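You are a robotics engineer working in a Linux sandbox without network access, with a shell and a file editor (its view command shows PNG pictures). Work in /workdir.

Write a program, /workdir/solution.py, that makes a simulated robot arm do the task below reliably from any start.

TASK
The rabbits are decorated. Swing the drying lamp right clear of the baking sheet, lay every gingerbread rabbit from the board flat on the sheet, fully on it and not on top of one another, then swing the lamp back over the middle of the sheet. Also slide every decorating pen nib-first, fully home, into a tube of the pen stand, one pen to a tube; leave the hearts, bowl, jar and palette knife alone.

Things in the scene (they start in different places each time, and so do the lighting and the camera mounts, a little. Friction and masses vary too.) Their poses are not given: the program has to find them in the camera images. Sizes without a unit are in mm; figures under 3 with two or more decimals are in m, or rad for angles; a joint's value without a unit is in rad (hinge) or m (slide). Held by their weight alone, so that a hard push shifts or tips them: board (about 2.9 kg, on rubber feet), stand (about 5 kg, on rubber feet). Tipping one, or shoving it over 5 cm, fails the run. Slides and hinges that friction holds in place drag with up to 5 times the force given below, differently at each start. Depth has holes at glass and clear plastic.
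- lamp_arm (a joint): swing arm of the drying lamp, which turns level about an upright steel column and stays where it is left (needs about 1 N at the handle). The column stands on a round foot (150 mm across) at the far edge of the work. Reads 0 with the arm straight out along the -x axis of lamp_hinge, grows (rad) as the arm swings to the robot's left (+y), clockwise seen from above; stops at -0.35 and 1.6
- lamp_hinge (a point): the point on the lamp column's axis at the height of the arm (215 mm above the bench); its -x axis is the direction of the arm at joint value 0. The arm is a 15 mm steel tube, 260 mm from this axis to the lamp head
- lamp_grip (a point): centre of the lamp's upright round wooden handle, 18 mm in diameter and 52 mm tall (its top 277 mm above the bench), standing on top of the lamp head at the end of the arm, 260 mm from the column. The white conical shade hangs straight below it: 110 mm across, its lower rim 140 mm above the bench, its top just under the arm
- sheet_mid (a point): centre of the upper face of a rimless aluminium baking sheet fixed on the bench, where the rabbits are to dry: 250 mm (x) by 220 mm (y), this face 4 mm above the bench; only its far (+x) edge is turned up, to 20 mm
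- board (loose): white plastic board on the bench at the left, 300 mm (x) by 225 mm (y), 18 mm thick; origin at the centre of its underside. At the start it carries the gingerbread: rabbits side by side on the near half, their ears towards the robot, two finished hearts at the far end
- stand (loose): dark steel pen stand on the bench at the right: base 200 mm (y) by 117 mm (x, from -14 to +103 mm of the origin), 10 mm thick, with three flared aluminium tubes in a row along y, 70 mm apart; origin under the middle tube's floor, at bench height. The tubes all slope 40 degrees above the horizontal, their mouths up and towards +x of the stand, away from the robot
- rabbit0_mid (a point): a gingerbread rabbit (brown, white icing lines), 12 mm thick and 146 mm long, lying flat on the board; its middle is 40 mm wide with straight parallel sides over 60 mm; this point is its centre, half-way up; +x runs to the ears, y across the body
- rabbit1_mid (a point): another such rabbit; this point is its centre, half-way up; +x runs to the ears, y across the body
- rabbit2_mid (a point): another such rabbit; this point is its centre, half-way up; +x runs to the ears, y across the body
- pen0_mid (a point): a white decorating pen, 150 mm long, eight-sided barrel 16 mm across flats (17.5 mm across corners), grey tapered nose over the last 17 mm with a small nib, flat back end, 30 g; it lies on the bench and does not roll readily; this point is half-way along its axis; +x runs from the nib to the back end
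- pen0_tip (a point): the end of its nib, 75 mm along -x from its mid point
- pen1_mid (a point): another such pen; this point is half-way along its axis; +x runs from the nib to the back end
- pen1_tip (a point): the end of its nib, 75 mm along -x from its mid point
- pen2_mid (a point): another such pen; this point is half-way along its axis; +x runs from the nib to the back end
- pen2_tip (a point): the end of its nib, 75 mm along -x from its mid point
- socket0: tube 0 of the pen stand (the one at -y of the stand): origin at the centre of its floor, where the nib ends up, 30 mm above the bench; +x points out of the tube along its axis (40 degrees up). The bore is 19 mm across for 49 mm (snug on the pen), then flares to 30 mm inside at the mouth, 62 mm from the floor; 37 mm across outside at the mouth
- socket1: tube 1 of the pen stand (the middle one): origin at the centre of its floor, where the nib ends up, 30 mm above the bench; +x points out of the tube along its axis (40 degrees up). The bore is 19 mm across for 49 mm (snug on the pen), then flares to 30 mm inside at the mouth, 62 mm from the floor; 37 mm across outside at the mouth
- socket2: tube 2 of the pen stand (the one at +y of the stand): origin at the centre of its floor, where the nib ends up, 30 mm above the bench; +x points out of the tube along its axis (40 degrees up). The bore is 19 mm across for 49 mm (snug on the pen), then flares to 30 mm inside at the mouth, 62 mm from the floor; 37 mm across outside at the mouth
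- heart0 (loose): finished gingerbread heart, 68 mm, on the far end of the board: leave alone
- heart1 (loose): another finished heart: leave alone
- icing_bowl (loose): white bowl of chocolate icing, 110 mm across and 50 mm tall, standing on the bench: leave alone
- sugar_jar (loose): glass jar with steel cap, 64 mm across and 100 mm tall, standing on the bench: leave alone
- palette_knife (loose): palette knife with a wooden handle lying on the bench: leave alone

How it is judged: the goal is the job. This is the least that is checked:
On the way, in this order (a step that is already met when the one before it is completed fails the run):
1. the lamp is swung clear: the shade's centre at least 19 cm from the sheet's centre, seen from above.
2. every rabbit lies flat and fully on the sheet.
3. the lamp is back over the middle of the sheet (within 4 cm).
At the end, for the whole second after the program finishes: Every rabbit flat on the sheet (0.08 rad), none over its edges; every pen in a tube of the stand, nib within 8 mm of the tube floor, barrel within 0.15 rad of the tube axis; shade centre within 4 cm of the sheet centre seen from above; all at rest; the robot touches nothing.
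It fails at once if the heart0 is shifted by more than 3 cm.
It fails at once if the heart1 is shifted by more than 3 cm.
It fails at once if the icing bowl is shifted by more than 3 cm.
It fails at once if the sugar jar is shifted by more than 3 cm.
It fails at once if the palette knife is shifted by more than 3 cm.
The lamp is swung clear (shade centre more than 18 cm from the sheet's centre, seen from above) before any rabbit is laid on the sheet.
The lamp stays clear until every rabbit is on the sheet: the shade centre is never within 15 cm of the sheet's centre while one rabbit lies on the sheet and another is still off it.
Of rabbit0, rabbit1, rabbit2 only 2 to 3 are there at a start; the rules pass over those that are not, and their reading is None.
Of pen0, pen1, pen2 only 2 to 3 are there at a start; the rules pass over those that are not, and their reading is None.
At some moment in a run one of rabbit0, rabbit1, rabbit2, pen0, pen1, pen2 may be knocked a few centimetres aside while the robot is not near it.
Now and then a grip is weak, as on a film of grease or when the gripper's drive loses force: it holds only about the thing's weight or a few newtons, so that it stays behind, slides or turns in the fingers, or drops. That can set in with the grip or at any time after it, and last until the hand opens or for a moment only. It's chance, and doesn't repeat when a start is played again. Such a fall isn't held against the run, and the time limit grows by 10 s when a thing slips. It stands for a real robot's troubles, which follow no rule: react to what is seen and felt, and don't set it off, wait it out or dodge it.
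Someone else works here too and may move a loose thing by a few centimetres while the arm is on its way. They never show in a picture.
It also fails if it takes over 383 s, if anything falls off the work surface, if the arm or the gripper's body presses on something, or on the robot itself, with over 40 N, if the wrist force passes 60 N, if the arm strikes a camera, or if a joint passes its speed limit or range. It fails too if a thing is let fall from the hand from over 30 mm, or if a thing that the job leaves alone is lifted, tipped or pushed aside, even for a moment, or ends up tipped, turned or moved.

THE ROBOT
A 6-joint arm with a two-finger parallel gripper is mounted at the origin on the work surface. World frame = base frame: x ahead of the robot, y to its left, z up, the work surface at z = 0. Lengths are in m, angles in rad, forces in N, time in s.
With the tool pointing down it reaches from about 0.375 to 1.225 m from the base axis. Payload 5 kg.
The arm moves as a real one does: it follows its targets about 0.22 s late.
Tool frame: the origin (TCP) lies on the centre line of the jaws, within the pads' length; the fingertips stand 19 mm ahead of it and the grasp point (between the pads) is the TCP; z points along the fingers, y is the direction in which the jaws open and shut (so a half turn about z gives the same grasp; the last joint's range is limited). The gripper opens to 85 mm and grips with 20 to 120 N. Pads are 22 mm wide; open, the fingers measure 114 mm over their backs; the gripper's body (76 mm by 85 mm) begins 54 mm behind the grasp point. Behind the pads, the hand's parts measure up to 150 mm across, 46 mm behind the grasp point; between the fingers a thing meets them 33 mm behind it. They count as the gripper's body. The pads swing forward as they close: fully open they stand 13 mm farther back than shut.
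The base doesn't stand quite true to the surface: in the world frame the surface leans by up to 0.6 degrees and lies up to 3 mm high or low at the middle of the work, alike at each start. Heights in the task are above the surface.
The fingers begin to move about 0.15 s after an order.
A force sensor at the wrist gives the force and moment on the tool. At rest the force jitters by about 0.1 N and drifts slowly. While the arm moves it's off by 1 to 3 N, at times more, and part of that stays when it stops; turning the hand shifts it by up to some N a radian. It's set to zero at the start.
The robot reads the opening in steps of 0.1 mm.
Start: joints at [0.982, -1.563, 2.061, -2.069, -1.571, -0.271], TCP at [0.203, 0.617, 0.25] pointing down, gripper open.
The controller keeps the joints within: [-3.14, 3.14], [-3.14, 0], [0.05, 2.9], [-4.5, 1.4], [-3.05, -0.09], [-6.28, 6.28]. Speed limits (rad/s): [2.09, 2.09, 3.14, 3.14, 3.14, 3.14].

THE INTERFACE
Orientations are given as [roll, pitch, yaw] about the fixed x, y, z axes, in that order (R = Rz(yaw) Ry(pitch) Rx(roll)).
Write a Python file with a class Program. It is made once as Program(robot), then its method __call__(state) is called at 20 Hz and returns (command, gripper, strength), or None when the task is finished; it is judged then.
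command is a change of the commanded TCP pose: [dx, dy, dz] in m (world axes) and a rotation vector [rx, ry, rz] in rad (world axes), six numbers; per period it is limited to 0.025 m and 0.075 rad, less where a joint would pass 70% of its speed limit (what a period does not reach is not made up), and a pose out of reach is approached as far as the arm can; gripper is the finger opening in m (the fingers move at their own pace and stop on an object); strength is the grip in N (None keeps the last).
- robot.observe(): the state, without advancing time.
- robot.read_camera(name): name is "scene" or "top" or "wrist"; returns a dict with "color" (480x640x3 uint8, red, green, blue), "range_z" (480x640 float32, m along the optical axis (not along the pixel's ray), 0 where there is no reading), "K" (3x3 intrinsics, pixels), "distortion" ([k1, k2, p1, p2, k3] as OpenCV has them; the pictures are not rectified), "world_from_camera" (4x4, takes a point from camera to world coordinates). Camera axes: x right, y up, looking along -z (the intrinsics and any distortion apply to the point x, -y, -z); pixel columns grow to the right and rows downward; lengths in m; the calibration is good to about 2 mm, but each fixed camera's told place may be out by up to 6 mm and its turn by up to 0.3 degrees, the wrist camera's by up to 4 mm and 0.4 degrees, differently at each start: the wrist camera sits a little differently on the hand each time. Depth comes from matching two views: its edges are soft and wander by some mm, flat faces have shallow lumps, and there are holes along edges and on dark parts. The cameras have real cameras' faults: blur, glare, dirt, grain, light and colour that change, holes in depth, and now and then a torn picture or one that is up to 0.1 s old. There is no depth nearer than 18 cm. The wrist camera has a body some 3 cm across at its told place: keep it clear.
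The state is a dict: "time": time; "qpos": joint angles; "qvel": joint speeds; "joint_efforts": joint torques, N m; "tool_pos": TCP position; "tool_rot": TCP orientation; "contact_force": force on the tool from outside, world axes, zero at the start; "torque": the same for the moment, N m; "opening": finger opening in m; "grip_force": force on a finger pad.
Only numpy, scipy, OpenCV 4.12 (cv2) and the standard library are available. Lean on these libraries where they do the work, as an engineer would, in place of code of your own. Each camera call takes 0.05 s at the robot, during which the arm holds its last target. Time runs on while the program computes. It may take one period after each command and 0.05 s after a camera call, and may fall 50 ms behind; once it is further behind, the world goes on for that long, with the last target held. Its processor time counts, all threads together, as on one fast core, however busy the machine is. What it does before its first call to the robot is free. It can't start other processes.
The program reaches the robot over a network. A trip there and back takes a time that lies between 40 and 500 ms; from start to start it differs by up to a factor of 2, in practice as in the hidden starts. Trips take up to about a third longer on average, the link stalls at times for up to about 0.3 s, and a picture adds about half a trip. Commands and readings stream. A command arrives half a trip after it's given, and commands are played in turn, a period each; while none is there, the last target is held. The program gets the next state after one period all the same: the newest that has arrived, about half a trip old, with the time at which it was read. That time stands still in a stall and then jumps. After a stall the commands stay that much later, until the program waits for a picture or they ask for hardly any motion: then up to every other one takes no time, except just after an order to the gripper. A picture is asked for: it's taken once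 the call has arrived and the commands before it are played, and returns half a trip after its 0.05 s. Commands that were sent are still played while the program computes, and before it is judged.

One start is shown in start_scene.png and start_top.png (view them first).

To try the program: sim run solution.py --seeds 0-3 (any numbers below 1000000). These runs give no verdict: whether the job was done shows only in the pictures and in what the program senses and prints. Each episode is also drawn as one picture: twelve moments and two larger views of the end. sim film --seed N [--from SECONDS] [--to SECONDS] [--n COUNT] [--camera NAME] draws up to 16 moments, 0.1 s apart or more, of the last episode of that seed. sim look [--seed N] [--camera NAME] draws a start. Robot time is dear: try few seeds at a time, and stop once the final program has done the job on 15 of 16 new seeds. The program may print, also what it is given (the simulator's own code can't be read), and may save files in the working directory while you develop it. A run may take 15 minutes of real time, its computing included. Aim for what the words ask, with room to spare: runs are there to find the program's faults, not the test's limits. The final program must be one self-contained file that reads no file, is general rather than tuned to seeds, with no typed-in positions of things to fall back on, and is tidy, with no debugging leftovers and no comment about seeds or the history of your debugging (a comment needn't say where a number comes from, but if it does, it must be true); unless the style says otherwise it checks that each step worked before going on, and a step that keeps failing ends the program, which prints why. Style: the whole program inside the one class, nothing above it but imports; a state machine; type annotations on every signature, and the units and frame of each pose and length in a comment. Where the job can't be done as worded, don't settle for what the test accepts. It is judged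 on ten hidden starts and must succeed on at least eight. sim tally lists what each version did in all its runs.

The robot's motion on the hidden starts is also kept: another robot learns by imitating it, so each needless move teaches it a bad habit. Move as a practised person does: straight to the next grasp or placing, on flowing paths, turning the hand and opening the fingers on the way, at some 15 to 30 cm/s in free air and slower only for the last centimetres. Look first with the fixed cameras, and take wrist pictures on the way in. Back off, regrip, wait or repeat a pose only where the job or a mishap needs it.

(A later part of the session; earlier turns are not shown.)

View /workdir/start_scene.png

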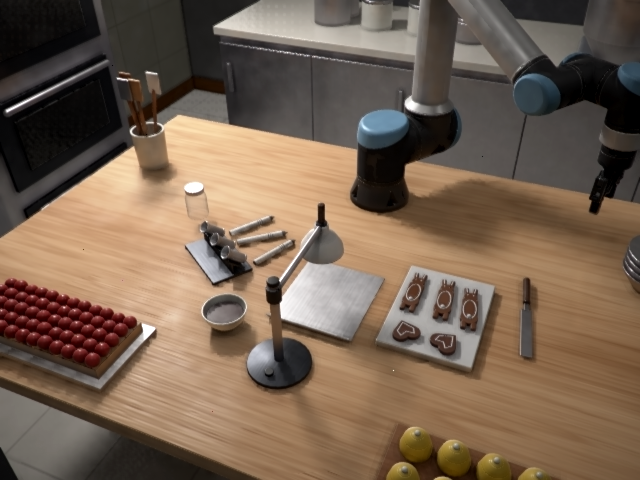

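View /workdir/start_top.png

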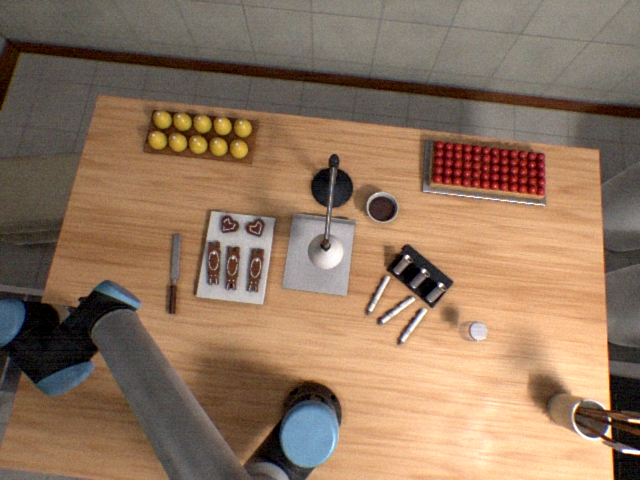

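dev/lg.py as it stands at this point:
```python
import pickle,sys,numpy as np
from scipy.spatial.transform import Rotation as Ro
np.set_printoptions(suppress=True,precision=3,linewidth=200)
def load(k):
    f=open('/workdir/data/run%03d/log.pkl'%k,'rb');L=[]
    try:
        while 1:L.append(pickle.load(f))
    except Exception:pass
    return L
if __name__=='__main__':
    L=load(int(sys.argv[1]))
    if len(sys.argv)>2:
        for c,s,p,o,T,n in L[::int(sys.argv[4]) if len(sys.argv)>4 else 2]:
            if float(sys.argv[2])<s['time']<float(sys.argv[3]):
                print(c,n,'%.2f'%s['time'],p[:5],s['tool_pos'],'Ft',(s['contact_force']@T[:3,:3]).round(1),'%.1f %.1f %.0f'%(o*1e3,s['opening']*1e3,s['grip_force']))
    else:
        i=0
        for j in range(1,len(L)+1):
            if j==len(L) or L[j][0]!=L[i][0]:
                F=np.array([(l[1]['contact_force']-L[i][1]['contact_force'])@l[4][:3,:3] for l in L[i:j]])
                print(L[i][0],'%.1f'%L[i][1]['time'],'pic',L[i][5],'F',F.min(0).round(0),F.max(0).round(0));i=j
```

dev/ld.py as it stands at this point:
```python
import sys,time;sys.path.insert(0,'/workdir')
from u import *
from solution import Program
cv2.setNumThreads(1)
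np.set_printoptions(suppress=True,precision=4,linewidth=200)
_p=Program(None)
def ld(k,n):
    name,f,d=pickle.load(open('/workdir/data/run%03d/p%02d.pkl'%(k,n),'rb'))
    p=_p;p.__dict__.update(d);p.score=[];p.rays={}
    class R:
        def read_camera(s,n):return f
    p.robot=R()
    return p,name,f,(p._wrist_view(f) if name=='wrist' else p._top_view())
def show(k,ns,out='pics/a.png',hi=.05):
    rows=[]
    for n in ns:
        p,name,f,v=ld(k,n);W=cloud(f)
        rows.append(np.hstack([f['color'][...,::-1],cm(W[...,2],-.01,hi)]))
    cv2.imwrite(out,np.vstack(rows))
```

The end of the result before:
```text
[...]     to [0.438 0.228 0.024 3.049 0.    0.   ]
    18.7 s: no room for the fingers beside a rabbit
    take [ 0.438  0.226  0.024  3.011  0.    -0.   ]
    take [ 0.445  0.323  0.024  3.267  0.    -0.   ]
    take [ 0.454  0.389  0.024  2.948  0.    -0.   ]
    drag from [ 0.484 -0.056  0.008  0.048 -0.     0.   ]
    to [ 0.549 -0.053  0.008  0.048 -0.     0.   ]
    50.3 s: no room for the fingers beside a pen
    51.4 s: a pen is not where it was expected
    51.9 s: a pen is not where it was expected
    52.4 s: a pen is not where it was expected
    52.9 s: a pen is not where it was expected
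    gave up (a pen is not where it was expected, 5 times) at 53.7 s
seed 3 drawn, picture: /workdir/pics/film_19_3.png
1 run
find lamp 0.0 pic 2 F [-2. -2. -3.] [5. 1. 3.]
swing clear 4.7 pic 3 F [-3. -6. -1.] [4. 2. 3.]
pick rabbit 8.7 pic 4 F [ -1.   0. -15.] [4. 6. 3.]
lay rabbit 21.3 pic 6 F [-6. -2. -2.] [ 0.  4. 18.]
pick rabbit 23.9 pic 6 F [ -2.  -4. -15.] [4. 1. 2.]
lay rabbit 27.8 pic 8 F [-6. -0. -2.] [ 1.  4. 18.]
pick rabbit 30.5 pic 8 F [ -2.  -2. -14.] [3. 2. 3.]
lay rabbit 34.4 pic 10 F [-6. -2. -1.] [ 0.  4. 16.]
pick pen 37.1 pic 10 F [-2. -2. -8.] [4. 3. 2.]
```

```bash
cd /workdir; python3 dev/lg.py 5 12 19 6;  python3 dev/lg.py 5 42 50 6; python3 - <<'E'
import sys,glob;sys.path.insert(0,'dev')
from ld import *
p,name,f,v=ld(5,10);print(p.pens,p._see_pens(v,p.pose,.22,p.pens),p.score)
show(5,[10,11])
E
```

View /workdir/pics/a.png

```text
pick rabbit 5 12.19 [0.44  0.253 0.078 3.049 0.   ] [0.439 0.256 0.119] Ft [ 2.2 -0.6 -0.7] 0.0 43.7 0
pick rabbit 5 12.50 [0.44  0.253 0.056 3.049 0.   ] [0.441 0.253 0.095] Ft [ 1.1 -0.8 -0.4] 0.0 0.2 0
pick rabbit 5 12.79 [0.44  0.253 0.052 3.049 0.   ] [0.441 0.253 0.064] Ft [ 1.8 -0.4  0.3] 0.0 0.0 0
pick rabbit 5 13.10 [0.44  0.253 0.052 3.049 0.   ] [0.441 0.253 0.054] Ft [ 2.2 -0.6  0.3] 0.0 0.0 0
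pick rabbit 5 13.39 [0.44  0.253 0.052 3.049 0.   ] [0.441 0.253 0.052] Ft [ 2.1 -0.6  0.4] 0.0 0.0 0
pick rabbit 5 13.70 [0.44  0.253 0.052 3.049 0.   ] [0.441 0.253 0.052] Ft [ 2.  -0.5  0.1] 0.0 0.0 0
pick rabbit 5 13.99 [0.44  0.253 0.052 3.049 0.   ] [0.441 0.253 0.052] Ft [ 2.1 -0.7 -0. ] 0.0 0.0 0
pick rabbit 5 14.29 [0.44  0.253 0.051 3.049 0.   ] [0.441 0.253 0.052] Ft [ 1.9 -0.4  0.3] 0.0 0.0 0
pick rabbit 5 14.58 [0.44  0.253 0.051 3.049 0.   ] [0.441 0.253 0.052] Ft [ 2.  -0.5  0.1] 0.0 0.0 0
pick rabbit 5 14.89 [0.44  0.253 0.051 3.049 0.   ] [0.441 0.253 0.051] Ft [ 2.3 -0.3  0.1] 0.0 0.0 0
pick rabbit 5 15.19 [0.44  0.253 0.051 3.049 0.   ] [0.441 0.253 0.051] Ft [ 1.9 -0.4  0.2] 0.0 0.0 0
pick rabbit 5 15.49 [0.44  0.253 0.05  3.049 0.   ] [0.441 0.253 0.051] Ft [ 2.2 -0.6  0.3] 0.0 0.0 0
pick rabbit 5 15.80 [0.44  0.253 0.05  3.049 0.   ] [0.441 0.253 0.05 ] Ft [ 2.  -0.6  0.2] 0.0 0.0 0
pick rabbit 5 16.09 [0.44  0.253 0.05  3.049 0.   ] [0.441 0.253 0.05 ] Ft [ 2.2 -0.6  0.3] 0.0 0.0 0
pick rabbit 5 16.39 [0.44  0.253 0.049 3.049 0.   ] [0.441 0.253 0.05 ] Ft [ 2.2 -0.7 -0.1] 0.0 0.0 0
pick rabbit 5 16.69 [0.44  0.253 0.049 3.049 0.   ] [0.441 0.253 0.05 ] Ft [ 2.1 -0.7  0.2] 0.0 0.0 0
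pick rabbit 5 16.99 [0.44  0.253 0.049 3.049 0.   ] [0.441 0.253 0.049] Ft [ 2.  -0.6  0.1] 0.0 0.0 0
pick rabbit 5 17.30 [0.44  0.253 0.048 3.049 0.   ] [0.441 0.253 0.049] Ft [ 2.  -0.6  0. ] 0.0 0.0 0
pick rabbit 5 17.59 [0.44  0.249 0.049 3.049 0.   ] [0.441 0.253 0.049] Ft [ 3.3 -0.7 -5.7] 0.0 0.0 3
pick rabbit 5 17.89 [0.439 0.241 0.049 3.049 0.   ] [0.441 0.252 0.049] Ft [ 2.4 -0.  -0.6] 0.0 0.0 0
pick rabbit 5 18.20 [0.439 0.234 0.049 3.049 0.   ] [0.44  0.245 0.049] Ft [ 1.6 -0.7 -0.2] 0.0 0.0 0
pick rabbit 5 18.49 [0.438 0.228 0.049 3.049 0.   ] [0.439 0.238 0.049] Ft [ 1.6 -0.1 -1.1] 0.0 0.0 0
pick rabbit 5 18.80 [0.438 0.228 0.056 3.049 0.   ] [0.439 0.23  0.049] Ft [ 2.2 -0.  -1.4] 0.0 0.0 1
pick pen 11 42.24 [ 0.484 -0.056  0.047  0.048  0.   ] [ 0.481 -0.062  0.095] Ft [ 0.3  0.3 -0.8] 0.0 0.0 0
pick pen 11 42.54 [ 0.484 -0.056  0.039  0.048  0.   ] [ 0.484 -0.057  0.065] Ft [-0.1  2.1 -0.7] 0.0 0.0 0
pick pen 11 42.85 [ 0.484 -0.056  0.038  0.048 -0.   ] [ 0.484 -0.056  0.042] Ft [0.2 1.7 0.7] 0.0 0.0 0
pick pen 11 43.14 [ 0.484 -0.056  0.038  0.048 -0.   ] [ 0.484 -0.056  0.037] Ft [ 0.5  1.4 -0.1] 0.0 0.0 0
pick pen 11 43.44 [ 0.484 -0.056  0.038  0.048 -0.   ] [ 0.484 -0.056  0.037] Ft [ 0.3  1.7 -0.2] 0.0 0.0 0
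pick pen 11 43.74 [ 0.484 -0.056  0.038  0.048 -0.   ] [ 0.484 -0.056  0.037] Ft [ 0.3  1.4 -0.2] 0.0 0.0 0
pick pen 11 44.05 [ 0.484 -0.056  0.037  0.048 -0.   ] [ 0.484 -0.056  0.036] Ft [0.3 1.5 0.2] 0.0 0.0 0
pick pen 11 44.35 [ 0.484 -0.056  0.037  0.048 -0.   ] [ 0.484 -0.056  0.036] Ft [0.3 1.2 0.1] 0.0 0.0 0
pick pen 11 44.64 [ 0.484 -0.056  0.037  0.048 -0.   ] [ 0.484 -0.056  0.036] Ft [0.2 1.3 0. ] 0.0 0.0 0
pick pen 11 44.94 [ 0.484 -0.056  0.036  0.048 -0.   ] [ 0.484 -0.056  0.035] Ft [0.  1.4 0. ] 0.0 0.0 0
pick pen 11 45.24 [ 0.484 -0.056  0.036  0.048 -0.   ] [ 0.484 -0.056  0.035] Ft [ 0.2  1.6 -0.2] 0.0 0.0 0
pick pen 11 45.55 [ 0.484 -0.056  0.036  0.048 -0.   ] [ 0.484 -0.056  0.035] Ft [ 0.2  1.5 -0.1] 0.0 0.0 0
pick pen 11 45.83 [ 0.484 -0.056  0.036  0.048 -0.   ] [ 0.484 -0.056  0.035] Ft [0.2 1.4 0.1] 0.0 0.0 0
pick pen 11 46.15 [ 0.484 -0.056  0.035  0.048 -0.   ] [ 0.484 -0.056  0.034] Ft [0.2 1.4 0.1] 0.0 0.0 0
pick pen 11 46.43 [ 0.484 -0.056  0.035  0.048 -0.   ] [ 0.484 -0.056  0.034] Ft [ 0.3  1.6 -0. ] 0.0 0.0 0
pick pen 11 46.74 [ 0.484 -0.056  0.035  0.048 -0.   ] [ 0.484 -0.056  0.034] Ft [ 0.3  1.3 -0.2] 0.0 0.0 0
pick pen 11 47.04 [ 0.484 -0.056  0.034  0.048 -0.   ] [ 0.484 -0.056  0.033] Ft [ 0.5  1.7 -0.1] 0.0 0.0 0
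pick pen 11 47.34 [ 0.484 -0.056  0.035  0.048 -0.   ] [ 0.484 -0.056  0.033] Ft [-0.   1.4 -1.9] 0.0 0.0 1
pick pen 11 47.64 [ 0.491 -0.055  0.035  0.048 -0.   ] [ 0.484 -0.056  0.033] Ft [-0.9  0.8 -8. ] 0.0 0.0 4
pick pen 11 47.94 [ 0.498 -0.055  0.035  0.048 -0.   ] [ 0.487 -0.056  0.033] Ft [ 0.3  1.2 -0.9] 0.0 0.0 1
pick pen 11 48.24 [ 0.505 -0.055  0.034  0.048 -0.   ] [ 0.494 -0.055  0.033] Ft [-0.1  1.8 -0.8] 0.0 0.0 0
pick pen 11 48.55 [ 0.513 -0.054  0.034  0.048 -0.   ] [ 0.502 -0.055  0.033] Ft [-0.2  0.8 -1.4] 0.0 0.0 1
pick pen 11 48.84 [ 0.52  -0.054  0.034  0.048 -0.   ] [ 0.509 -0.055  0.033] Ft [-0.1  1.4 -2.7] 0.0 0.0 1
pick pen 11 49.14 [ 0.527 -0.054  0.034  0.048 -0.   ] [ 0.516 -0.054  0.033] Ft [-0.2  2.  -3.1] 0.0 0.0 2
pick pen 11 49.45 [ 0.534 -0.053  0.034  0.048 -0.   ] [ 0.524 -0.054  0.033] Ft [-0.9  0.8 -4.4] 0.0 0.0 2
pick pen 11 49.75 [ 0.542 -0.053  0.034  0.048 -0.   ] [ 0.531 -0.054  0.033] Ft [-0.4  1.8 -4. ] 0.0 0.0 2
[array([ 0.3655, -0.2402,  0.0062,  2.707 , -0.    ,  0.    ]), array([ 0.407 , -0.1862,  0.0042,  2.3057, -0.    ,  0.    ]), array([ 0.322 , -0.3044,  0.004 ,  2.3072,  0.    ,  0.    ])] ([array([ 0.3905, -0.1239,  0.0076,  2.618 ,  0.    ,  0.    ]), array([ 0.3601, -0.238 ,  0.0075,  2.7036,  0.    ,  0.    ]), array([ 0.4838, -0.0557,  0.0079,  0.0477, -0.    ,  0.    ]), array([ 0.322 , -0.3044,  0.004 ,  2.3072,  0.    ,  0.    ])], [array([ 0.3905, -0.1239,  0.0076,  2.618 ,  0.    ,  0.    ]), array([ 0.3601, -0.238 ,  0.0075,  2.7036,  0.    ,  0.    ]), array([ 0.4838, -0.0557,  0.0079,  0.0477, -0.    ,  0.    ])]) [np.float64(0.81), np.float64(0.63), np.float64(0.53), np.float64(0.44), np.float64(0.43), ('nose', 0.38, 0.03), ('tip', np.float64(-0.0044)), ('nose', 0.31, 0.2), ('tip', np.float64(0.0055)), ('nose', 0.02, -0.45), ('tip', np.float64(0.0007))]
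```

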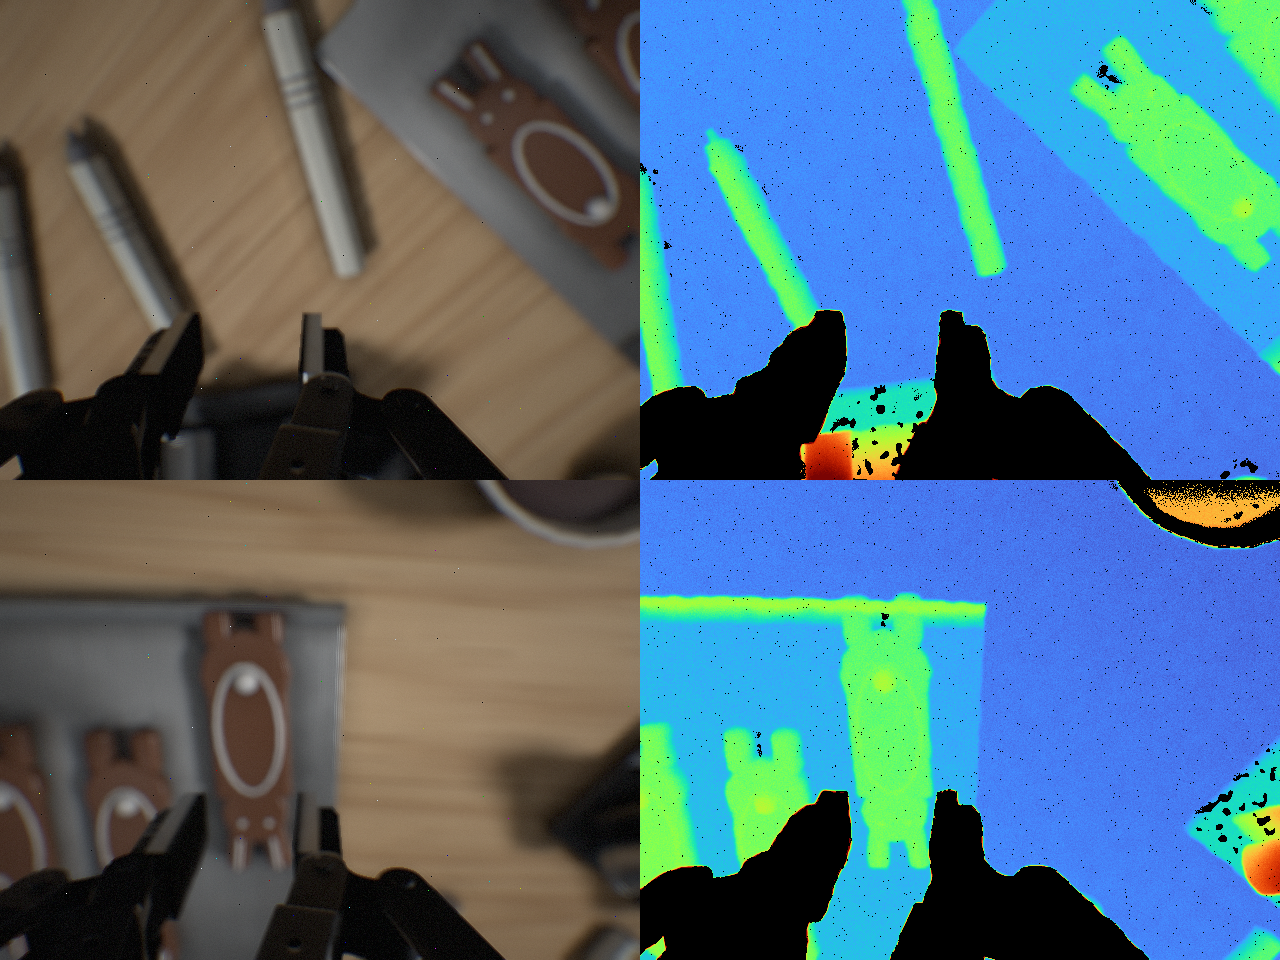

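```bash
cd /workdir; sed -n 1,520p solution.py
```

```bash
cd /workdir; sed -n '1085,$p' solution.py
```

```text
"""Swing the lamp clear, lay the rabbits on the sheet, stow the pens, swing the lamp back."""
from collections import Counter
from typing import Any, Callable, Generator, NamedTuple, Optional, Sequence

import cv2
import numpy as np
from scipy.ndimage import map_coordinates
from scipy.optimize import least_squares, minimize
from scipy.spatial.transform import Rotation


class Program:
    """State machine: a state is a generator that yields one command a period and returns the next state.

    Units are m, rad, N and s unless a comment says otherwise. Frames:
      world  the robot's base frame, in which commands are sent and the state is read.
      bench  the world frame tipped and raised so that z = 0 is the measured work surface.
      tool   origin at the TCP, z along the fingers, y across the jaws, x towards the wrist camera.
    A pose is [x, y, z, yaw, pitch, roll] in the bench frame, R = Rz(yaw) Ry(pitch) Rx(pi + roll):
    the hand points straight down when pitch and roll are 0. The pose of a rabbit or a pen is that of
    a hand squarely above it, placed at its centre (a pen's x then runs to its nib).
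    A spot is [x, y, yaw] on the bench, in the bench frame.
    """

    Steps = Generator[np.ndarray, None, Any]
    State = Generator[np.ndarray, None, str]

    class View(NamedTuple):
        points: np.ndarray      # N x 3, m, bench frame
        grey: np.ndarray        # N, brightness of each point
        cell: float             # m, the chart cell that suits the camera's distance
        frame: dict             # the picture as read

    class Chart(NamedTuple):
        origin: np.ndarray      # x, y of cell [0, 0], m, bench frame
        cell: float             # m
        height: np.ndarray      # m above the bench, NaN where unseen

    class Shape(NamedTuple):
        points: np.ndarray      # N x 2, m, in the thing's own frame
        weights: np.ndarray     # sum to 0.5 within the outline and to -0.5 just outside it

    # Motion.
    PERIOD = 0.05
    FAST, NEAR, SLOW = 0.28, 0.12, 0.04     # m/s: free air, close to things, the last centimetre
    ACCELERATION = 0.7                      # m/s^2
    LEVER = 0.24                            # m of path that one rad of turning counts for
    BUMP = 18.0                             # N of unexpected force that stops a move
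    TRIES = 5                               # failures of one step that end the program

    # Gripper, tool frame.
    GRIP = 20.0                             # N
    FINGER_THICKNESS, PAD_HALF_WIDTH = 0.0145, 0.011
    TIP_GAP = 0.0035                        # fingertips above what the gripped thing lies on

    # Lamp; heights above the bench.
    LAMP_ARM, HANDLE_WIDTH = 0.26, 0.018
    HANDLE_GRIP_Z, OVER_HANDLE_Z, LAMP_LOOK_Z = 0.256, 0.315, 0.345
    LAMP_CLEAR = 1.2                        # rad to the left of the sheet's centre

    # Sheet and rabbits.
    SHEET_HALF, SHEET_TOP = np.array([0.125, 0.110]), 0.004
    RABBIT_LENGTH, RABBIT_WIDTH, RABBIT_THICKNESS = 0.146, 0.040, 0.012
    BOARD_TOP = 0.018
    SLOT_PITCH = 0.066                      # between rabbits on the sheet
    LOOK_Z, CARRY_Z, SEARCH_Z = 0.120, 0.085, 0.27      # TCP above the bench

    # Pens and stand.
    PEN_LENGTH, PEN_WIDTH = 0.150, 0.016
    PEN_HOLD = 0.081                        # from the nib to the grasp
    TUBE_SLOPE = np.radians(40.0)
    TUBE_PITCH, TUBE_FLOOR_Z, TUBE_LENGTH, TUBE_RADIUS = 0.070, 0.030, 0.062, 0.0125
    TUBE_LOOKOUT = 0.10                     # x in the stand's frame from which stowed pens show whole
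    RAMP_DROP = 0.014                       # from the tubes' axes to the ramp that carries them

    def __init__(self, robot: Any) -> None:
        self.robot = robot
        self.now: dict = {}                             # newest state, world frame
        self.pose = np.zeros(6)                         # commanded pose, bench frame
        self.sent = np.eye(4)                           # commanded tool frame in the world frame
        self.free_force = np.zeros(3)                   # wrist force when last in free air, world frame
        self.opening = 0.085                            # commanded, m
        self.world_from_bench = np.eye(4)
        self.tool_from_camera = np.eye(4)               # wrist camera as told
        self.camera_fix = np.eye(4)                     # true wrist camera frame in the told one
        self.top_shift = np.zeros(2)                    # x, y correction of the top camera, m
        self.rays: dict[str, np.ndarray] = {}
        self.first_frame: dict = {}
        self.failures: Counter = Counter()

        self.handle = np.zeros(2)                       # x, y, bench frame
        self.hinge = np.zeros(2)                        # x, y, bench frame
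        self.sheet = np.zeros(3)                        # spot
        self.stand = np.zeros(3)                        # spot
        self.rabbits: list[np.ndarray] = []             # poses of those not in the hand
        self.pens: list[np.ndarray] = []                # poses of those lying loose
        self.rabbit_count = self.pen_count = 0
        self.tubes: dict[int, float] = {}               # filled tube (-1, 0, 1): m short of home
        self.picked = np.zeros(6)                       # pose in which the held thing lay
        self.hold = np.zeros(3)                         # held thing's centre, tool frame
        self.droop = 0.0                                # held pen's turn in the fingers, nib down
        self.pen_rest: Optional[np.ndarray] = None      # pose of a free place for a pen on the bench
        self.lookout = self.TUBE_LOOKOUT
        self.sheet_changed = False                      # the top camera's doubt about laid rabbits

        # Outlines in mm, each given as the half with y > 0.
        self.rabbit_shape = self._shape([(-60, 0), (-60, 4), (-73, 5), (-73, 17), (-50, 17), (-40, 20),
                                         (35, 20), (38, 17), (73, 17), (73, 5), (55, 4), (55, 0)], 8, 2)
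        self.pen_shape = self._shape([(-74, 7.5), (74, 7.5)], 8, 2)
        self.sheet_shape = self._shape([(-125, 110), (125, 110)], 16, 3)
        self.base_shape = self._shape([(-58.5, 100), (58.5, 100)], 16, 3)
        self.shade_shape = self._shape([(52 * np.cos(a), 52 * np.sin(a))
                                        for a in np.linspace(0, np.pi, 20)], 24, 3)

        self.states: dict[str, Callable[[], Program.State]] = {
            "survey": self._survey, "find lamp": self._find_lamp, "swing clear": self._swing_clear,
            "pick rabbit": self._pick_rabbit, "lay rabbit": self._lay_rabbit,
            "pick pen": self._pick_pen, "insert pen": self._insert_pen,
            "put pen down": self._put_pen_down, "check pens": self._check_pens, "seat pen": self._seat_pen,
            "check sheet": self._check_sheet, "swing back": self._swing_back}
        self.machine = self._run()

    def __call__(self, state: dict) -> Optional[tuple[np.ndarray, float, float]]:
        self.now = state
        command = next(self.machine, None)
        return None if command is None else (command, self.opening, self.GRIP)

    def _run(self) -> Steps:
        state = "survey"
        while state in self.states:
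            state = yield from self.states[state]()
        yield from self._wait(0.3)
        print(f"{state} at {self.now['time']:.1f} s")

    def _retry(self, why: str, state: str) -> str:
        """Count a failure and name the state that deals with it, or give up."""
        self.failures[why] += 1
        if self.failures[why] >= self.TRIES:
            return f"gave up ({why}, {self.TRIES} times)"
        print(f"{self.now['time']:.1f} s: {why}")
        return state

    # ------------------------------------------------------------------ states: the lamp

    def _survey(self) -> State:
        """Find everything roughly with the top camera."""
        self.sent = self._tool_frame()
        self.pose = np.r_[self.now["tool_pos"], self.now["tool_rot"][2], 0.0, 0.0]
        view = self._top_view()
        chart = self._chart(view.points, np.array([0.6, 0.0]), (0.45, 0.65), 0.004)
        if not (self._locate_lamp(view, chart) and self._locate_stand(view, None)):
            yield from self._wait(0.2)
            return self._retry("the top camera does not show the lamp and the stand", "survey")
        self.rabbits = self._rough_rabbits(view, self.handle + [0.0, 0.3], 0.3, self.BOARD_TOP)
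        self.pens = self._see_pens(view, self.stand, 0.32, [])[0]
        self.rabbit_count, self.pen_count = len(self.rabbits), len(self.pens)
        if not (self.rabbits and self.pens):
            yield from self._wait(0.2)
            return self._retry("the top camera does not show rabbits and pens", "survey")
        self.first_frame = self.robot.read_camera("wrist")
        self.tool_from_camera = np.linalg.inv(self._tool_frame()) @ self.first_frame["world_from_camera"]
        return "find lamp"

    def _find_lamp(self) -> State:
        """From above the handle, calibrate the wrist camera and measure the lamp and the sheet."""
        look = self._shifted(self._handle_pose(self._lamp_angle(self.handle), self.LAMP_LOOK_Z), [0.01, 0, 0])
        yield from self._move([(self._between(self.pose, look, 0.6, look[2]), self.FAST), (look, self.FAST)])
        yield from self._wait(0.25)
        frame = self.robot.read_camera("wrist")
        if not self._calibrate([self.first_frame, frame]):
            self.first_frame = frame if self.failures["the wrist camera cannot be calibrated"] else self.first_frame
            return self._retry("the wrist camera cannot be calibrated", "find lamp")
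        view = self._wrist_view(frame)
        chart = self._chart(view.points, self.handle, 0.3, 0.003)
        rough = self.handle
        if not (self._locate_lamp(view, chart) and self._locate_sheet(chart)):
            return self._retry("the wrist camera does not show the lamp and the sheet", "find lamp")
        self.top_shift += self.handle - rough
        for thing in [self.stand, *self.rabbits, *self.pens]:
            thing[:2] += self.top_shift
        return "swing clear"

    def _swing_clear(self) -> State:
        yield from self._swing(self._lamp_angle(self.sheet) - self.LAMP_CLEAR)
        if self._gap(self.handle, self.sheet) > 0.25:
            return "pick rabbit"
        return self._retry("the lamp did not swing clear", "swing clear")

    def _swing_back(self) -> State:
        yield from self._swing(self._lamp_angle(self.sheet))
        if self._gap(self.handle, self.sheet) > 0.03:
            return self._retry("the lamp is not over the middle of the sheet", "swing back")
        yield from self._move([(self._at_height(self.pose, self.OVER_HANDLE_Z), self.FAST)])
        yield from self._wait(0.3)
        return "done"

    def _swing(self, goal: float) -> Steps:
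        """Lead the lamp by its handle to a bench angle, let go, and see where the handle is.

        The jaws close round the handle with a little play: clamped, the stiff arm would fight the hinge.
        """
        start = self._lamp_angle(self.handle)
        grip = self._handle_pose(start, self.HANDLE_GRIP_Z)
        above = self._at_height(grip, self.OVER_HANDLE_Z)
        legs = [(self._at_height(grip, self.HANDLE_GRIP_Z + 0.012), self.NEAR), (grip, 0.06)]
        if self._gap(self.pose, grip) > 0.04:
            above[2] += 0.02
            legs = [(self._between(self.pose, above, 0.5, above[2]), self.FAST), (above, self.FAST)] + legs
        elif self.pose[2] > above[2]:
            legs = [(above, self.FAST)] + legs
        was = self.handle
        if (yield from self._move(legs, blend=0.035, opening=0.040)):
            self.opening = self.HANDLE_WIDTH + 0.002
            yield from self._wait(0.2)
            yield from self._move([(self._handle_pose(a, self.HANDLE_GRIP_Z), self.FAST)
                                   for a in np.linspace(start, goal, 30)[1:]], bump=30.0)
            yield from self._wait(0.1)
        self.opening = 0.045
        shade = self._fit_shade((yield from self._look()), self.pose[:2])
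        if shade is not None:
            self.handle = shade
            return
        yield from self._move([(self._at_height(self.pose, self.LAMP_LOOK_Z), self.FAST)])
        view = self._top_view()
        if not self._locate_lamp(view, self._chart(view.points, self.hinge, 0.4, 0.004)):
            self.handle = was
        yield from self._move([(self._handle_pose(self._lamp_angle(self.handle), self.LAMP_LOOK_Z), self.FAST)])
        view = yield from self._look()
        self._locate_lamp(view, self._chart(view.points, self.pose, 0.3, 0.003))

    def _lamp_angle(self, point: np.ndarray) -> float:
        """Direction from the hinge to a point, 0 to 2 pi in the bench frame."""
        return float(np.arctan2(point[1] - self.hinge[1], point[0] - self.hinge[0]) % (2 * np.pi))

    def _handle_pose(self, angle: float, z: float) -> np.ndarray:
        """The hand over the handle, its jaws across the lamp's arm so that they push it round."""
        return np.r_[self.hinge + self.LAMP_ARM * self._heading(angle), z, angle, 0.0, 0.0]

    # ------------------------------------------------------------------ states: the rabbits

    def _pick_rabbit(self) -> State:
        """Take the waiting rabbit nearest to the sheet that has room for the fingers."""
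        waiting = self._waiting_rabbits()
        if not waiting and len(self.rabbits) >= self.rabbit_count:
            return "pick pen"
        yield from self._travel(self._look_pose(waiting[0]) if waiting else self._search_pose(),
                                self.RABBIT_WIDTH + 0.012)
        view = yield from self._look()
        self.rabbits, seen = self._see_rabbits(view, self.pose, 0.27, self.rabbits)
        self.rabbit_count = max(self.rabbit_count, len(seen))
        ready = [r for r in self._waiting_rabbits() if any(r is s for s in seen)]
        if not ready:
            lost = self._waiting_rabbits() or len(self.rabbits) < self.rabbit_count
            return self._retry("a rabbit is not where it was expected", "pick rabbit") if lost else "pick pen"
        for rabbit in ready:
            plan = self._plan_grasp(view, rabbit, self.RABBIT_WIDTH, self.RABBIT_THICKNESS,
                                    (0.0, 0.008, -0.008, 0.016, -0.016))
            if plan:
                break
        else:
            yield from self._drag_free(view, ready[0], self.rabbit_shape, self.RABBIT_THICKNESS)
            return self._retry("no room for the fingers beside a rabbit", "pick rabbit")
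        self.rabbits = [r for r in self.rabbits if r is not rabbit]
        if (yield from self._take(rabbit, *plan, self.RABBIT_WIDTH, self._glance_at_sheet)):
            return "lay rabbit"
        self.rabbits.append(rabbit)
        return self._retry("missed a rabbit", "pick rabbit")

    def _lay_rabbit(self) -> State:
        """Carry the rabbit to a free place on the sheet; without one, put it back."""
        width = self.RABBIT_WIDTH
        lift = self._shifted(self.pose, [0, 0, -max(self.CARRY_Z - self.pose[2], 0.04)])
        legs = [(lift, self.FAST)]
        if self.sheet_changed:
            look = self._shifted(self._look_pose(self._slot(0.0)), [0, 0.05, -0.02])
            if not (yield from self._move(legs + [(look, self.FAST)], width=width)):
                return (yield from self._lost_rabbit())
            view = yield from self._look()
            self.rabbits = self._see_rabbits(view, self.sheet, 0.2, self.rabbits)[0]
            legs = []
        slot = self._free_slot()
        goal = self.picked if slot is None else slot
        place = self._shifted(goal, -self.hold - [0, 0, 0.0008])
        legs += [(self._at_height(place, self.CARRY_Z), self.FAST),
                 (self._shifted(place, [0, 0, -0.008]), self.NEAR), (place, 0.03)]
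        if not (yield from self._move(legs, width=width, blend=0.035)):
            return (yield from self._lost_rabbit())
        yield from self._wait(0.1)
        yield from self._release(width + 0.009)
        self.rabbits.append(goal)
        return "pick rabbit" if slot is not None else self._retry("no free place on the sheet", "pick rabbit")

    def _lost_rabbit(self) -> State:
        """After a carry was cut short: note where to look for the rabbit."""
        why = "a rabbit slipped from the fingers"
        if self._holding(self.RABBIT_WIDTH):
            why = "a rabbit touched down early"
            if self.pose[2] > self.CARRY_Z - 0.02:
                self.sheet_changed = True
                return self._retry(why, "lay rabbit")
            yield from self._release(self.RABBIT_WIDTH + 0.009)
        self.rabbits.append(np.r_[self._measured_position()[:2], 0.03, self.pose[3], 0.5, 0.0])
        return self._retry(why, "pick rabbit")

    def _check_sheet(self) -> State:
        """Make sure of the rabbits before the lamp goes back."""
        self._glance_at_sheet()
        if self.sheet_changed:
            yield from self._travel(self._at_height(self._slot(0.0), self.SEARCH_Z))
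            view = yield from self._look()
            self.rabbits = self._see_rabbits(view, self.sheet, 0.27, self.rabbits)[0]
        if self._waiting_rabbits() or len(self.rabbits) < self.rabbit_count:
            return self._retry("a rabbit is not properly on the sheet", "pick rabbit")
        return "swing back"

    def _glance_at_sheet(self) -> None:
        """Ask the top camera whether the laid rabbits still lie where they were left."""
        laid = [r for r in self.rabbits if self._on_sheet(r)]
        self.sheet_changed = False
        if laid:
            seen = self._rough_rabbits(self._top_view(), self.sheet, 0.15, self.SHEET_TOP)
            self.sheet_changed = not all(any(self._same_place(r, s) for s in seen) for r in laid)

    def _same_place(self, first: np.ndarray, second: np.ndarray) -> bool:
        along, across = self._local(second[None, :2], first[[0, 1, 3]])[0]
        return abs(along) < 0.02 and abs(across) < 0.008 and abs(np.sin(first[3] - second[3])) < 0.12

    def _waiting_rabbits(self) -> list[np.ndarray]:
        """Rabbits still to be moved, nearest the sheet first; laid ones too if they leave no free place."""
        waiting = [r for r in self.rabbits if not self._on_sheet(r)]
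        if waiting and self._free_slot(waiting) is None:
            slots = self._slots()
            return [max((r for r in self.rabbits if self._on_sheet(r)),
                        key=lambda r: min(self._gap(r, s) for s in slots) + abs(np.sin(r[3] - self.sheet[2])) / 15)]
        return sorted(waiting, key=lambda r: self._gap(r, self.sheet))

    def _on_sheet(self, rabbit: np.ndarray) -> bool:
        """Flat on the sheet itself, with a margin to its edges."""
        outline = self._local(self._footprint(self.rabbit_shape, rabbit[[0, 1, 3]]), self.sheet)
        return bool(np.all(np.abs(outline) < self.SHEET_HALF - 0.005) and np.all(np.abs(rabbit[4:]) < 0.06)
                    and rabbit[2] < self.SHEET_TOP + self.RABBIT_THICKNESS / 2 + 0.004)

    def _slot(self, across: float) -> np.ndarray:
        """Pose of a rabbit laid lengthwise on the sheet, across m to the left of its centre."""
        centre = self.sheet[:2] + across * self._heading(self.sheet[2] + np.pi / 2)
        return np.r_[centre, self.SHEET_TOP + self.RABBIT_THICKNESS / 2, self.sheet[2] + np.pi, 0.0, 0.0]

    def _slots(self) -> list[np.ndarray]:
        """Places on the sheet, farthest from the board first so that no rabbit is carried over another."""
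        rows = (-1.0, 0.0, 1.0) if self.rabbit_count > 2 else (-0.65, 0.65)
        return [self._slot(row * self.SLOT_PITCH) for row in rows]

    def _free_slot(self, ignored: Sequence[np.ndarray] = ()) -> Optional[np.ndarray]:
        """The first place with room for a rabbit and for the fingers that lay it."""
        taken = [self._footprint(self.rabbit_shape, r[[0, 1, 3]]) for r in self.rabbits
                 if not any(r is other for other in ignored)]
        for slot in self._slots():
            along, across = np.abs(self._local(np.vstack(taken + [np.zeros((0, 2))]), slot[[0, 1, 3]])).T
            if not np.any((along < 0.078) & (across < 0.025) | (along < 0.03) & (across < 0.040)):
                return slot
        return None

    # ------------------------------------------------------------------ states: the pens

    def _pick_pen(self) -> State:
        """Take the next loose pen that has room for the fingers."""
        if not self.pens:
            return "check pens"
        yield from self._travel(self._look_pose(self._pen_order(self.pens)[0]), self.PEN_WIDTH + 0.018)
        view = yield from self._look()
        self.pens, seen = self._see_pens(view, self.pose, 0.22, self.pens)
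        self.pen_count = max(self.pen_count, min(len(seen) + len(self.tubes), 3))
        if not seen:
            return self._retry("a pen is not where it was expected", "pick pen")
        usual = self.PEN_LENGTH / 2 - self.PEN_HOLD
        for offsets in (usual - 0.01 * np.arange(5), usual + 0.01 * np.arange(1, 6)):
            plans = ((pen, self._plan_grasp(view, pen, self.PEN_WIDTH, self.PEN_WIDTH, offsets))
                     for pen in self._pen_order(seen))
            pen, plan = next(((pen, plan) for pen, plan in plans if plan), (None, None))
            if plan:
                break
        else:
            yield from self._drag_free(view, self._pen_order(seen)[0], self.pen_shape, self.PEN_WIDTH)
            return self._retry("no room for the fingers beside a pen", "pick pen")
        if not (yield from self._take(pen, *plan, self.PEN_WIDTH, None)):
            return self._retry("missed a pen", "pick pen")
        self.pens = [p for p in self.pens if p is not pen]
        if self.pen_rest is None or not self._near_stand(pen):
            self.pen_rest = np.r_[pen[:2], self.PEN_WIDTH / 2, pen[3], 0.0, 0.0]
        return "insert pen"

    def _insert_pen(self) -> State:
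        """Look at the stand and at the held pen on the way, then slide the pen down a free tube."""
        width = self.PEN_WIDTH
        tube = max(t for t in (-1, 0, 1) if t not in self.tubes)
        look = self._stand_pose(0.0, tube * self.TUBE_PITCH, 0.165, 0.25)
        legs = [(look, self.FAST)]
        if self.pose[2] > 0.15:
            pass
        elif self._near_stand(self.pose) or abs(look[3] - self.pose[3]) > 1.0:
            clear = np.r_[self.pose[:2], 0.2, self.pose[3], 0.0, 0.0]
            legs = [(self._shifted(self.pose, [0, 0, -0.05]), self.NEAR), (clear, self.FAST),
                    (self._between(clear, look, 0.85, clear[2]), self.FAST)] + legs
        elif self.pose[2] < 0.1:
            legs = [(self._at_height(self.pose, 0.12), self.FAST)] + legs
        if not (yield from self._move(legs, width=width, blend=0.06)):
            return self._pen_mishap(-0.05)
        yield from self._wait(0.1)
        view = yield from self._look()
        if not self._holding(width):
            return self._pen_mishap(-0.05)
        if not self._locate_stand(view, self.stand[2]):
            return self._retry("the wrist camera does not show the stand", "insert pen")
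        nib, self.droop = self._see_held_pen(view.frame)
        if nib[0] < self.TUBE_LENGTH + 0.013 or abs(self.droop) > 0.3:
            return self._retry("a pen is held badly", "put pen down")
        self.hold = nib - self.PEN_LENGTH / 2 * np.array([np.cos(self.droop), 0.0, np.sin(self.droop)])
        legs = [(self._pen_pose(tube, nib, out, above), speed) for out, above, speed in (
            (0.092, 0.022, self.FAST), (0.078, 0.0, self.NEAR), (0.055, 0.0, 0.08), (0.006, 0.0, 0.06), (0.0, 0.0, 0.02))]
        if not (yield from self._move(legs, width=width, blend=0.012)):
            if self._holding(width):        # it caught on the tube: draw it out along its own axis
                out = self._tube_coordinates(self._shifted(self.pose, nib)[None, :3], self.stand)[1][0]
                if out < 0.085:
                    yield from self._move([(self._pen_pose(tube, nib, 0.085), 0.06)], width=width)
            return self._pen_mishap(self.TUBE_LOOKOUT)
        yield from self._wait(0.1)
        yield from self._release(width + 0.016)
        self.tubes[tube] = 0.0
        return "pick pen"

    def _pen_mishap(self, lookout: float) -> str:
        """Where to go on after a move with a pen was cut short."""
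        if self._holding(self.PEN_WIDTH):
            return self._retry("a pen bumped into something", "insert pen")
        if np.linalg.norm(self._measured_position() - self.picked[:3]) < 0.07:
            self.pens.append(self.picked)
            return self._retry("a pen slipped from the fingers", "pick pen")
        self.lookout = lookout
        return self._retry("a pen slipped from the fingers", "check pens")

    def _put_pen_down(self) -> State:
        """Lay the pen level on a free piece of bench, to grasp it afresh."""
        rest = self.pen_rest
        level = np.r_[rest[:4], -np.clip(self.droop, -0.5, 0.5), 0.0]
        place = self._shifted(level, -self.hold)
        place[2] = max(place[2] + 0.001, 0.026)
        legs = [(self._at_height(place, 0.17), self.FAST), (self._at_height(place, 0.10), self.NEAR),
                (self._at_height(place, place[2] + 0.01), 0.06), (place, 0.02)]
        yield from self._move(legs, width=self.PEN_WIDTH, blend=0.03)
        yield from self._wait(0.1)
        if self._holding(self.PEN_WIDTH) and self.pose[2] > 0.11:
            return self._retry("a pen could not be put down", "put pen down")
        yield from self._release(self.PEN_WIDTH + 0.018)
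        self.pens.append(rest)
        return "pick pen"

    def _check_pens(self) -> State:
        """Look down on the stand, or beside it, until every pen is accounted for; all must be fully home."""
        yield from self._travel(self._stand_pose(self.lookout, 0.0, 0.25, 0.0), self.PEN_WIDTH + 0.018)
        view = yield from self._look()
        over_tubes, self.lookout = self.lookout == self.TUBE_LOOKOUT, self.TUBE_LOOKOUT
        if over_tubes:
            if not self._locate_stand(view, self.stand[2]):
                return self._retry("the wrist camera does not show the stand", "check pens")
            self.tubes = self._see_tubes(view)
            if any(short > 0.004 for short in self.tubes.values()):
                return self._retry("a pen is not fully home", "seat pen")
            if len(self.tubes) >= self.pen_count and not self.pens:
                return "check sheet"
        self.pens = self._see_pens(view, self.pose, 0.28, self.pens)[0]
        if len(self.pens) + len(self.tubes) >= self.pen_count:
            return "pick pen"
        if over_tubes:
            self.lookout = (-0.08, 0.24, -0.14)[self.failures["a pen is missing"] % 3]
            return self._retry("a pen is missing", "pick pen" if self.pens and self.failures["a pen is missing"] > 2
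                               else "check pens")
        return "check pens"

    def _seat_pen(self) -> State:
        """Take hold of the pen that stands out farthest and slide it home."""
        tube = max(self.tubes, key=self.tubes.get)
        nib, self.droop = np.array([0.10, 0.0, 0.010]), 0.0
        grasp = self._pen_pose(tube, nib, self.tubes[tube])
        self.opening = self.PEN_WIDTH + 0.018
        legs = [(self._shifted(grasp, [0, 0, -0.07]), self.FAST), (self._shifted(grasp, [0, 0, -0.015]), self.NEAR),
                (grasp, self.SLOW)]
        if (yield from self._move(legs)) and (yield from self._grip(self.PEN_WIDTH)):
            yield from self._move([(self._pen_pose(tube, nib, 0.0), 0.02)], width=self.PEN_WIDTH)
            yield from self._wait(0.1)
        yield from self._release(self.PEN_WIDTH + 0.016)
        return "check pens"

    def _near_stand(self, pose: np.ndarray) -> bool:
        """Over the stand or beyond its rear edge, rather than on the open bench behind it."""
        return bool(self._local(pose[None, :2], self.stand)[0, 0] > -0.04)

    def _pen_order(self, pens: list[np.ndarray]) -> list[np.ndarray]:
        """Pens that lie in the way at the stand first, then from left to right as the tubes are filled."""
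        return sorted(pens, key=lambda p: (not self._near_stand(p), -self._local(p[None, :2], self.stand)[0, 1]))

    def _stand_pose(self, x: float, y: float, z: float, pitch: float) -> np.ndarray:
        """The pose at x, y, z of the stand's frame, the tool's x towards the tubes' floors."""
        yaw = self.stand[2]
        return np.r_[self.stand[:2] + x * self._heading(yaw) + y * self._heading(yaw + np.pi / 2), z,
                     yaw + np.pi, pitch, 0.0]

    def _pen_pose(self, tube: int, nib: np.ndarray, out: float, above: float = 0.0) -> np.ndarray:
        """The pose that holds the nib (tool frame) out m from a tube's floor and above m over its axis."""
        floor = self._stand_pose(0.0, tube * self.TUBE_PITCH, self.TUBE_FLOOR_Z, self.TUBE_SLOPE)
        goal = self._shifted(floor, [-out, 0.0, -above])
        goal[4] -= self.droop
        return self._shifted(goal, -nib)

    # ------------------------------------------------------------------ grasping

    def _look_pose(self, thing: np.ndarray) -> np.ndarray:
        return np.r_[thing[:2], max(self.LOOK_Z, thing[2] + 0.095), thing[3], 0.0, 0.0]

    def _search_pose(self) -> np.ndarray:
        return np.r_[self.pose[:2], self.SEARCH_Z, self.pose[3], 0.0, 0.0]
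```

```text
        """The tubes that hold a pen, and how far each pen is short of home."""
        tube, out, side, above = self._tube_coordinates(view.points, self.stand)
        barrel = (np.hypot(side, above) < 0.018) & (out > self.TUBE_LENGTH + 0.008)
        filled = {}
        for index in (-1, 0, 1):
            along = np.sort(out[barrel & (tube == index) & (out < 0.23)])
            if np.sum(along < 0.1) > 30 and np.sum(along > 0.12) > 30:
                end = np.percentile(along[along < np.percentile(along, 90) + 0.015], 98)
                filled[index] = float(end - self.PEN_LENGTH)
        return filled

    def _see_held_pen(self, frame: dict) -> tuple[np.ndarray, float]:
        """The held pen's nib (tool frame) and its droop, from its outline: it is too near to have depth."""
        expected = self.hold + [self.PEN_LENGTH / 2, 0.0, 0.0]
        column, row = self._project(frame, np.array([[0.018, 0.0, self.hold[2]]]), self.camera_fix)[0].astype(int)
        hole = cv2.morphologyEx((frame["range_z"][:row + 1] == 0).astype(np.uint8), cv2.MORPH_OPEN, np.ones((5, 5)))
        labels = cv2.connectedComponents(hole)[1]
        pen = (labels == labels[row, column]) & (hole > 0)
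        pen[:, :column - 70] = pen[:, column + 70:] = False
        rows = np.flatnonzero(pen.any(axis=1))
        if len(rows) < 100:
            return expected * [0, 1, 1], 0.0
        barrel = rows[70:]
        left, right = pen[barrel].argmax(axis=1), pen.shape[1] - 1 - pen[barrel, ::-1].argmax(axis=1)

        def nib_of(x: np.ndarray) -> np.ndarray:    # x: grasp to nib, droop, the axis's z at the grasp
            return np.array([x[0] * np.cos(x[1]), 0.0, x[2] + x[0] * np.sin(x[1])])

        def residuals(x: np.ndarray) -> np.ndarray:
            axis = np.linspace(nib_of(x), [0.0, 0.0, x[2]], 8)
            sides = [self._project(frame, axis + [0.0, y, 0.0], self.camera_fix) for y in (-0.0088, 0.0088)]
            return np.r_[(np.interp(barrel, sides[0][:, 1], sides[0][:, 0]) - left) / 8,
                         (np.interp(barrel, sides[1][:, 1], sides[1][:, 0]) - right) / 8,
                         sides[0][0, 1] - rows[0] - 1, (x[2] - self.hold[2]) / 0.001]
        x = least_squares(residuals, [expected[0], 0.0, self.hold[2]], x_scale=[1, 10, 1]).x
        print('held', x.round(4), expected.round(4))
        if abs(x[1]) < 0.12:        # within the noise: the pen lies as it was gripped
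            x[1:] = 0.0, self.hold[2]
        return nib_of(x), float(x[1])

    def _track(self, chart: Chart, evidence: np.ndarray, shape: Shape, known: list[np.ndarray],
               seen: list[np.ndarray]) -> list[np.ndarray]:
        """The poses just seen, and those known before whose places this view does not show to be empty."""
        kept = []
        for pose in known:
            points = self._footprint(shape, pose[[0, 1, 3]])
            values = self._sample(chart, evidence, points)
            for other in seen:
                size = np.abs(shape.points).max(axis=0)
                values[np.all(np.abs(self._local(points, other[[0, 1, 3]])) < size, axis=1)] = -1
            if values.mean() > -0.3:
                kept.append(pose)
        return seen + kept

    def _rough_rabbits(self, view: View, centre: np.ndarray, half: float, support: float) -> list[np.ndarray]:
        """Poses of the rabbits that the top camera shows lying flat on a face support m above the bench."""
        chart = self._chart(view.points, centre, half, view.cell)
        z = support + self.RABBIT_THICKNESS / 2
        evidence = self._evidence(np.where(chart.height < 0.06, chart.height, np.nan), z, 0.003)
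        return [np.r_[spot[:2], z, self._rabbit_yaw(spot[2]), 0.0, 0.0]
                for spot in self._match(chart, evidence, self.rabbit_shape, np.arange(0, np.pi, 0.15), 0.5, 3)]

    @staticmethod
    def _rabbit_yaw(yaw: float) -> float:
        """Of a rabbit's two hand yaws, the one with the camera on the robot's side."""
        return np.pi / 2 + (yaw + np.pi / 2) % np.pi

    def _see_rabbits(self, view: View, centre: np.ndarray, half: float,
                     known: list[np.ndarray]) -> tuple[list[np.ndarray], list[np.ndarray]]:
        """Poses of all rabbits, and of those in this wrist view: narrow things raised over what is round them."""
        chart = self._chart(view.points, centre, half, view.cell)
        window = np.ones((int(0.09 / chart.cell) | 1,) * 2, np.uint8)
        support = cv2.morphologyEx(cv2.blur(np.nan_to_num(chart.height, nan=0.05), (3, 3)), cv2.MORPH_OPEN, window)
        evidence = self._evidence(np.where(chart.height < 0.06, chart.height - support, np.nan), 0.0075, 0.003)
        seen = []
        for spot in self._match(chart, evidence, self.rabbit_shape, np.arange(0, np.pi, 0.15), 0.5, 5):
            values = self._sample(chart, evidence, self._footprint(self.rabbit_shape, spot))
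            spot[2] = self._rabbit_yaw(spot[2])
            local = np.column_stack([self._local(view.points, spot), view.points[:, 2]])
            face = local[(np.abs(local[:, 0]) < 0.05) & (np.abs(local[:, 1]) < 0.014)]
            if np.mean(values < -0.3) > 0.2 or len(face) < 60 or self._gap(spot, self.stand) < 0.08:
                continue
            along, across, top = self._fit_plane(face, (0.02, 0.005, 0.003))[0]
            pitch = -np.arctan(along)
            tilt = np.array([pitch, np.arctan(across * np.cos(pitch))])
            tilt *= np.abs(tilt).max() > 0.04
            seen.append(self._shifted(np.r_[spot[:2], top, spot[2], tilt], [0, 0, self.RABBIT_THICKNESS / 2]))
        return self._track(chart, evidence, self.rabbit_shape, known, seen), seen

    def _see_pens(self, view: View, centre: np.ndarray, half: float,
                  known: list[np.ndarray]) -> tuple[list[np.ndarray], list[np.ndarray]]:
        """Poses of all loose pens, and of those in this view."""
        coarse, cell = view.cell > 0.003, view.cell
        points = view.points.copy()
        tube, out, side, above = self._tube_coordinates(points, self.stand)
        stowed = np.isin(tube, list(self.tubes)) & (out > 0) & (np.hypot(side, above) < 0.02)
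        points[stowed | self._on_stand(points, self.stand, 0.010 if coarse else 0.004), 2] = 0.0
        chart = self._chart(points, centre, half, cell)
        evidence = self._evidence(np.where(chart.height < 0.14, chart.height, np.nan),
                                  0.006 if coarse else 0.010, 0.003)
        seen = []
        for spot in self._match(chart, evidence, self.pen_shape, np.arange(0, np.pi, 0.09), 0.55 if coarse else 0.5, 5):
            values = self._sample(chart, evidence, self._footprint(self.pen_shape, spot))
            along, across = self._local(points, spot).T
            crest = (np.abs(across) < 0.004) & (np.abs(along) < 0.075) & (points[:, 2] > 0.005)
            if np.mean(values < -0.3) > 0.2 or crest.sum() < 20 or self._gap(spot, self.hinge) < 0.22:
                continue
            barrel = crest & (np.abs(along) < 0.055)
            slope, _, top = self._fit_plane(np.column_stack([along, 0 * across, points[:, 2]])[barrel],
                                            (0.06, 0.006, 0.003))[0]
            reach = self.PEN_LENGTH / 2 / np.hypot(1.0, slope)

            def nose(end: int) -> float:        # how much darker this end is than the barrel next to it
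                tip, inner = (view.grey[crest & (np.abs(reach - end * along - at) < 0.005)] for at in (0.010, 0.026))
                return float(1 - np.median(tip) / max(np.median(inner), 1)) if len(tip) and len(inner) else 0.2
            if coarse:      # too few pixels to tell the ends apart
                end = 1 if self._heading(spot[2]) @ self._heading(self.stand[2]) < 0 else -1
            else:
                end = 1 if nose(1) > nose(-1) else -1
            self.score += [('nose', round(nose(end), 2), round(nose(-end), 2))]
            tip = np.sort(end * along[(np.abs(across) < 0.003) & (np.abs(end * along - reach) < 0.02)
                                      & (np.abs(points[:, 2] - slope * along - top + 0.005) < 0.005)])
            if not coarse and len(tip) > 10:        # the outline match makes too little of the thin nose
                self.score += [('tip', round(tip[-2] - reach, 4))]
                shift = end * np.clip(tip[-2] + 0.001 - reach, 0.0, 0.009)
                spot[:2], top = spot[:2] + shift * self._heading(spot[2]), top + slope * shift
            yaw = (spot[2] + (end < 0) * np.pi + 1.3) % (2 * np.pi) - 1.3     # within the last joint's range
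            pitch = -np.arctan(end * slope) * (abs(slope) > 0.04 and not coarse)
            seen.append(self._shifted(np.r_[spot[:2], top, yaw, pitch, 0.0], [0, 0, self.PEN_WIDTH / 2]))
        return self._track(chart, evidence, self.pen_shape, known, seen), seen
```

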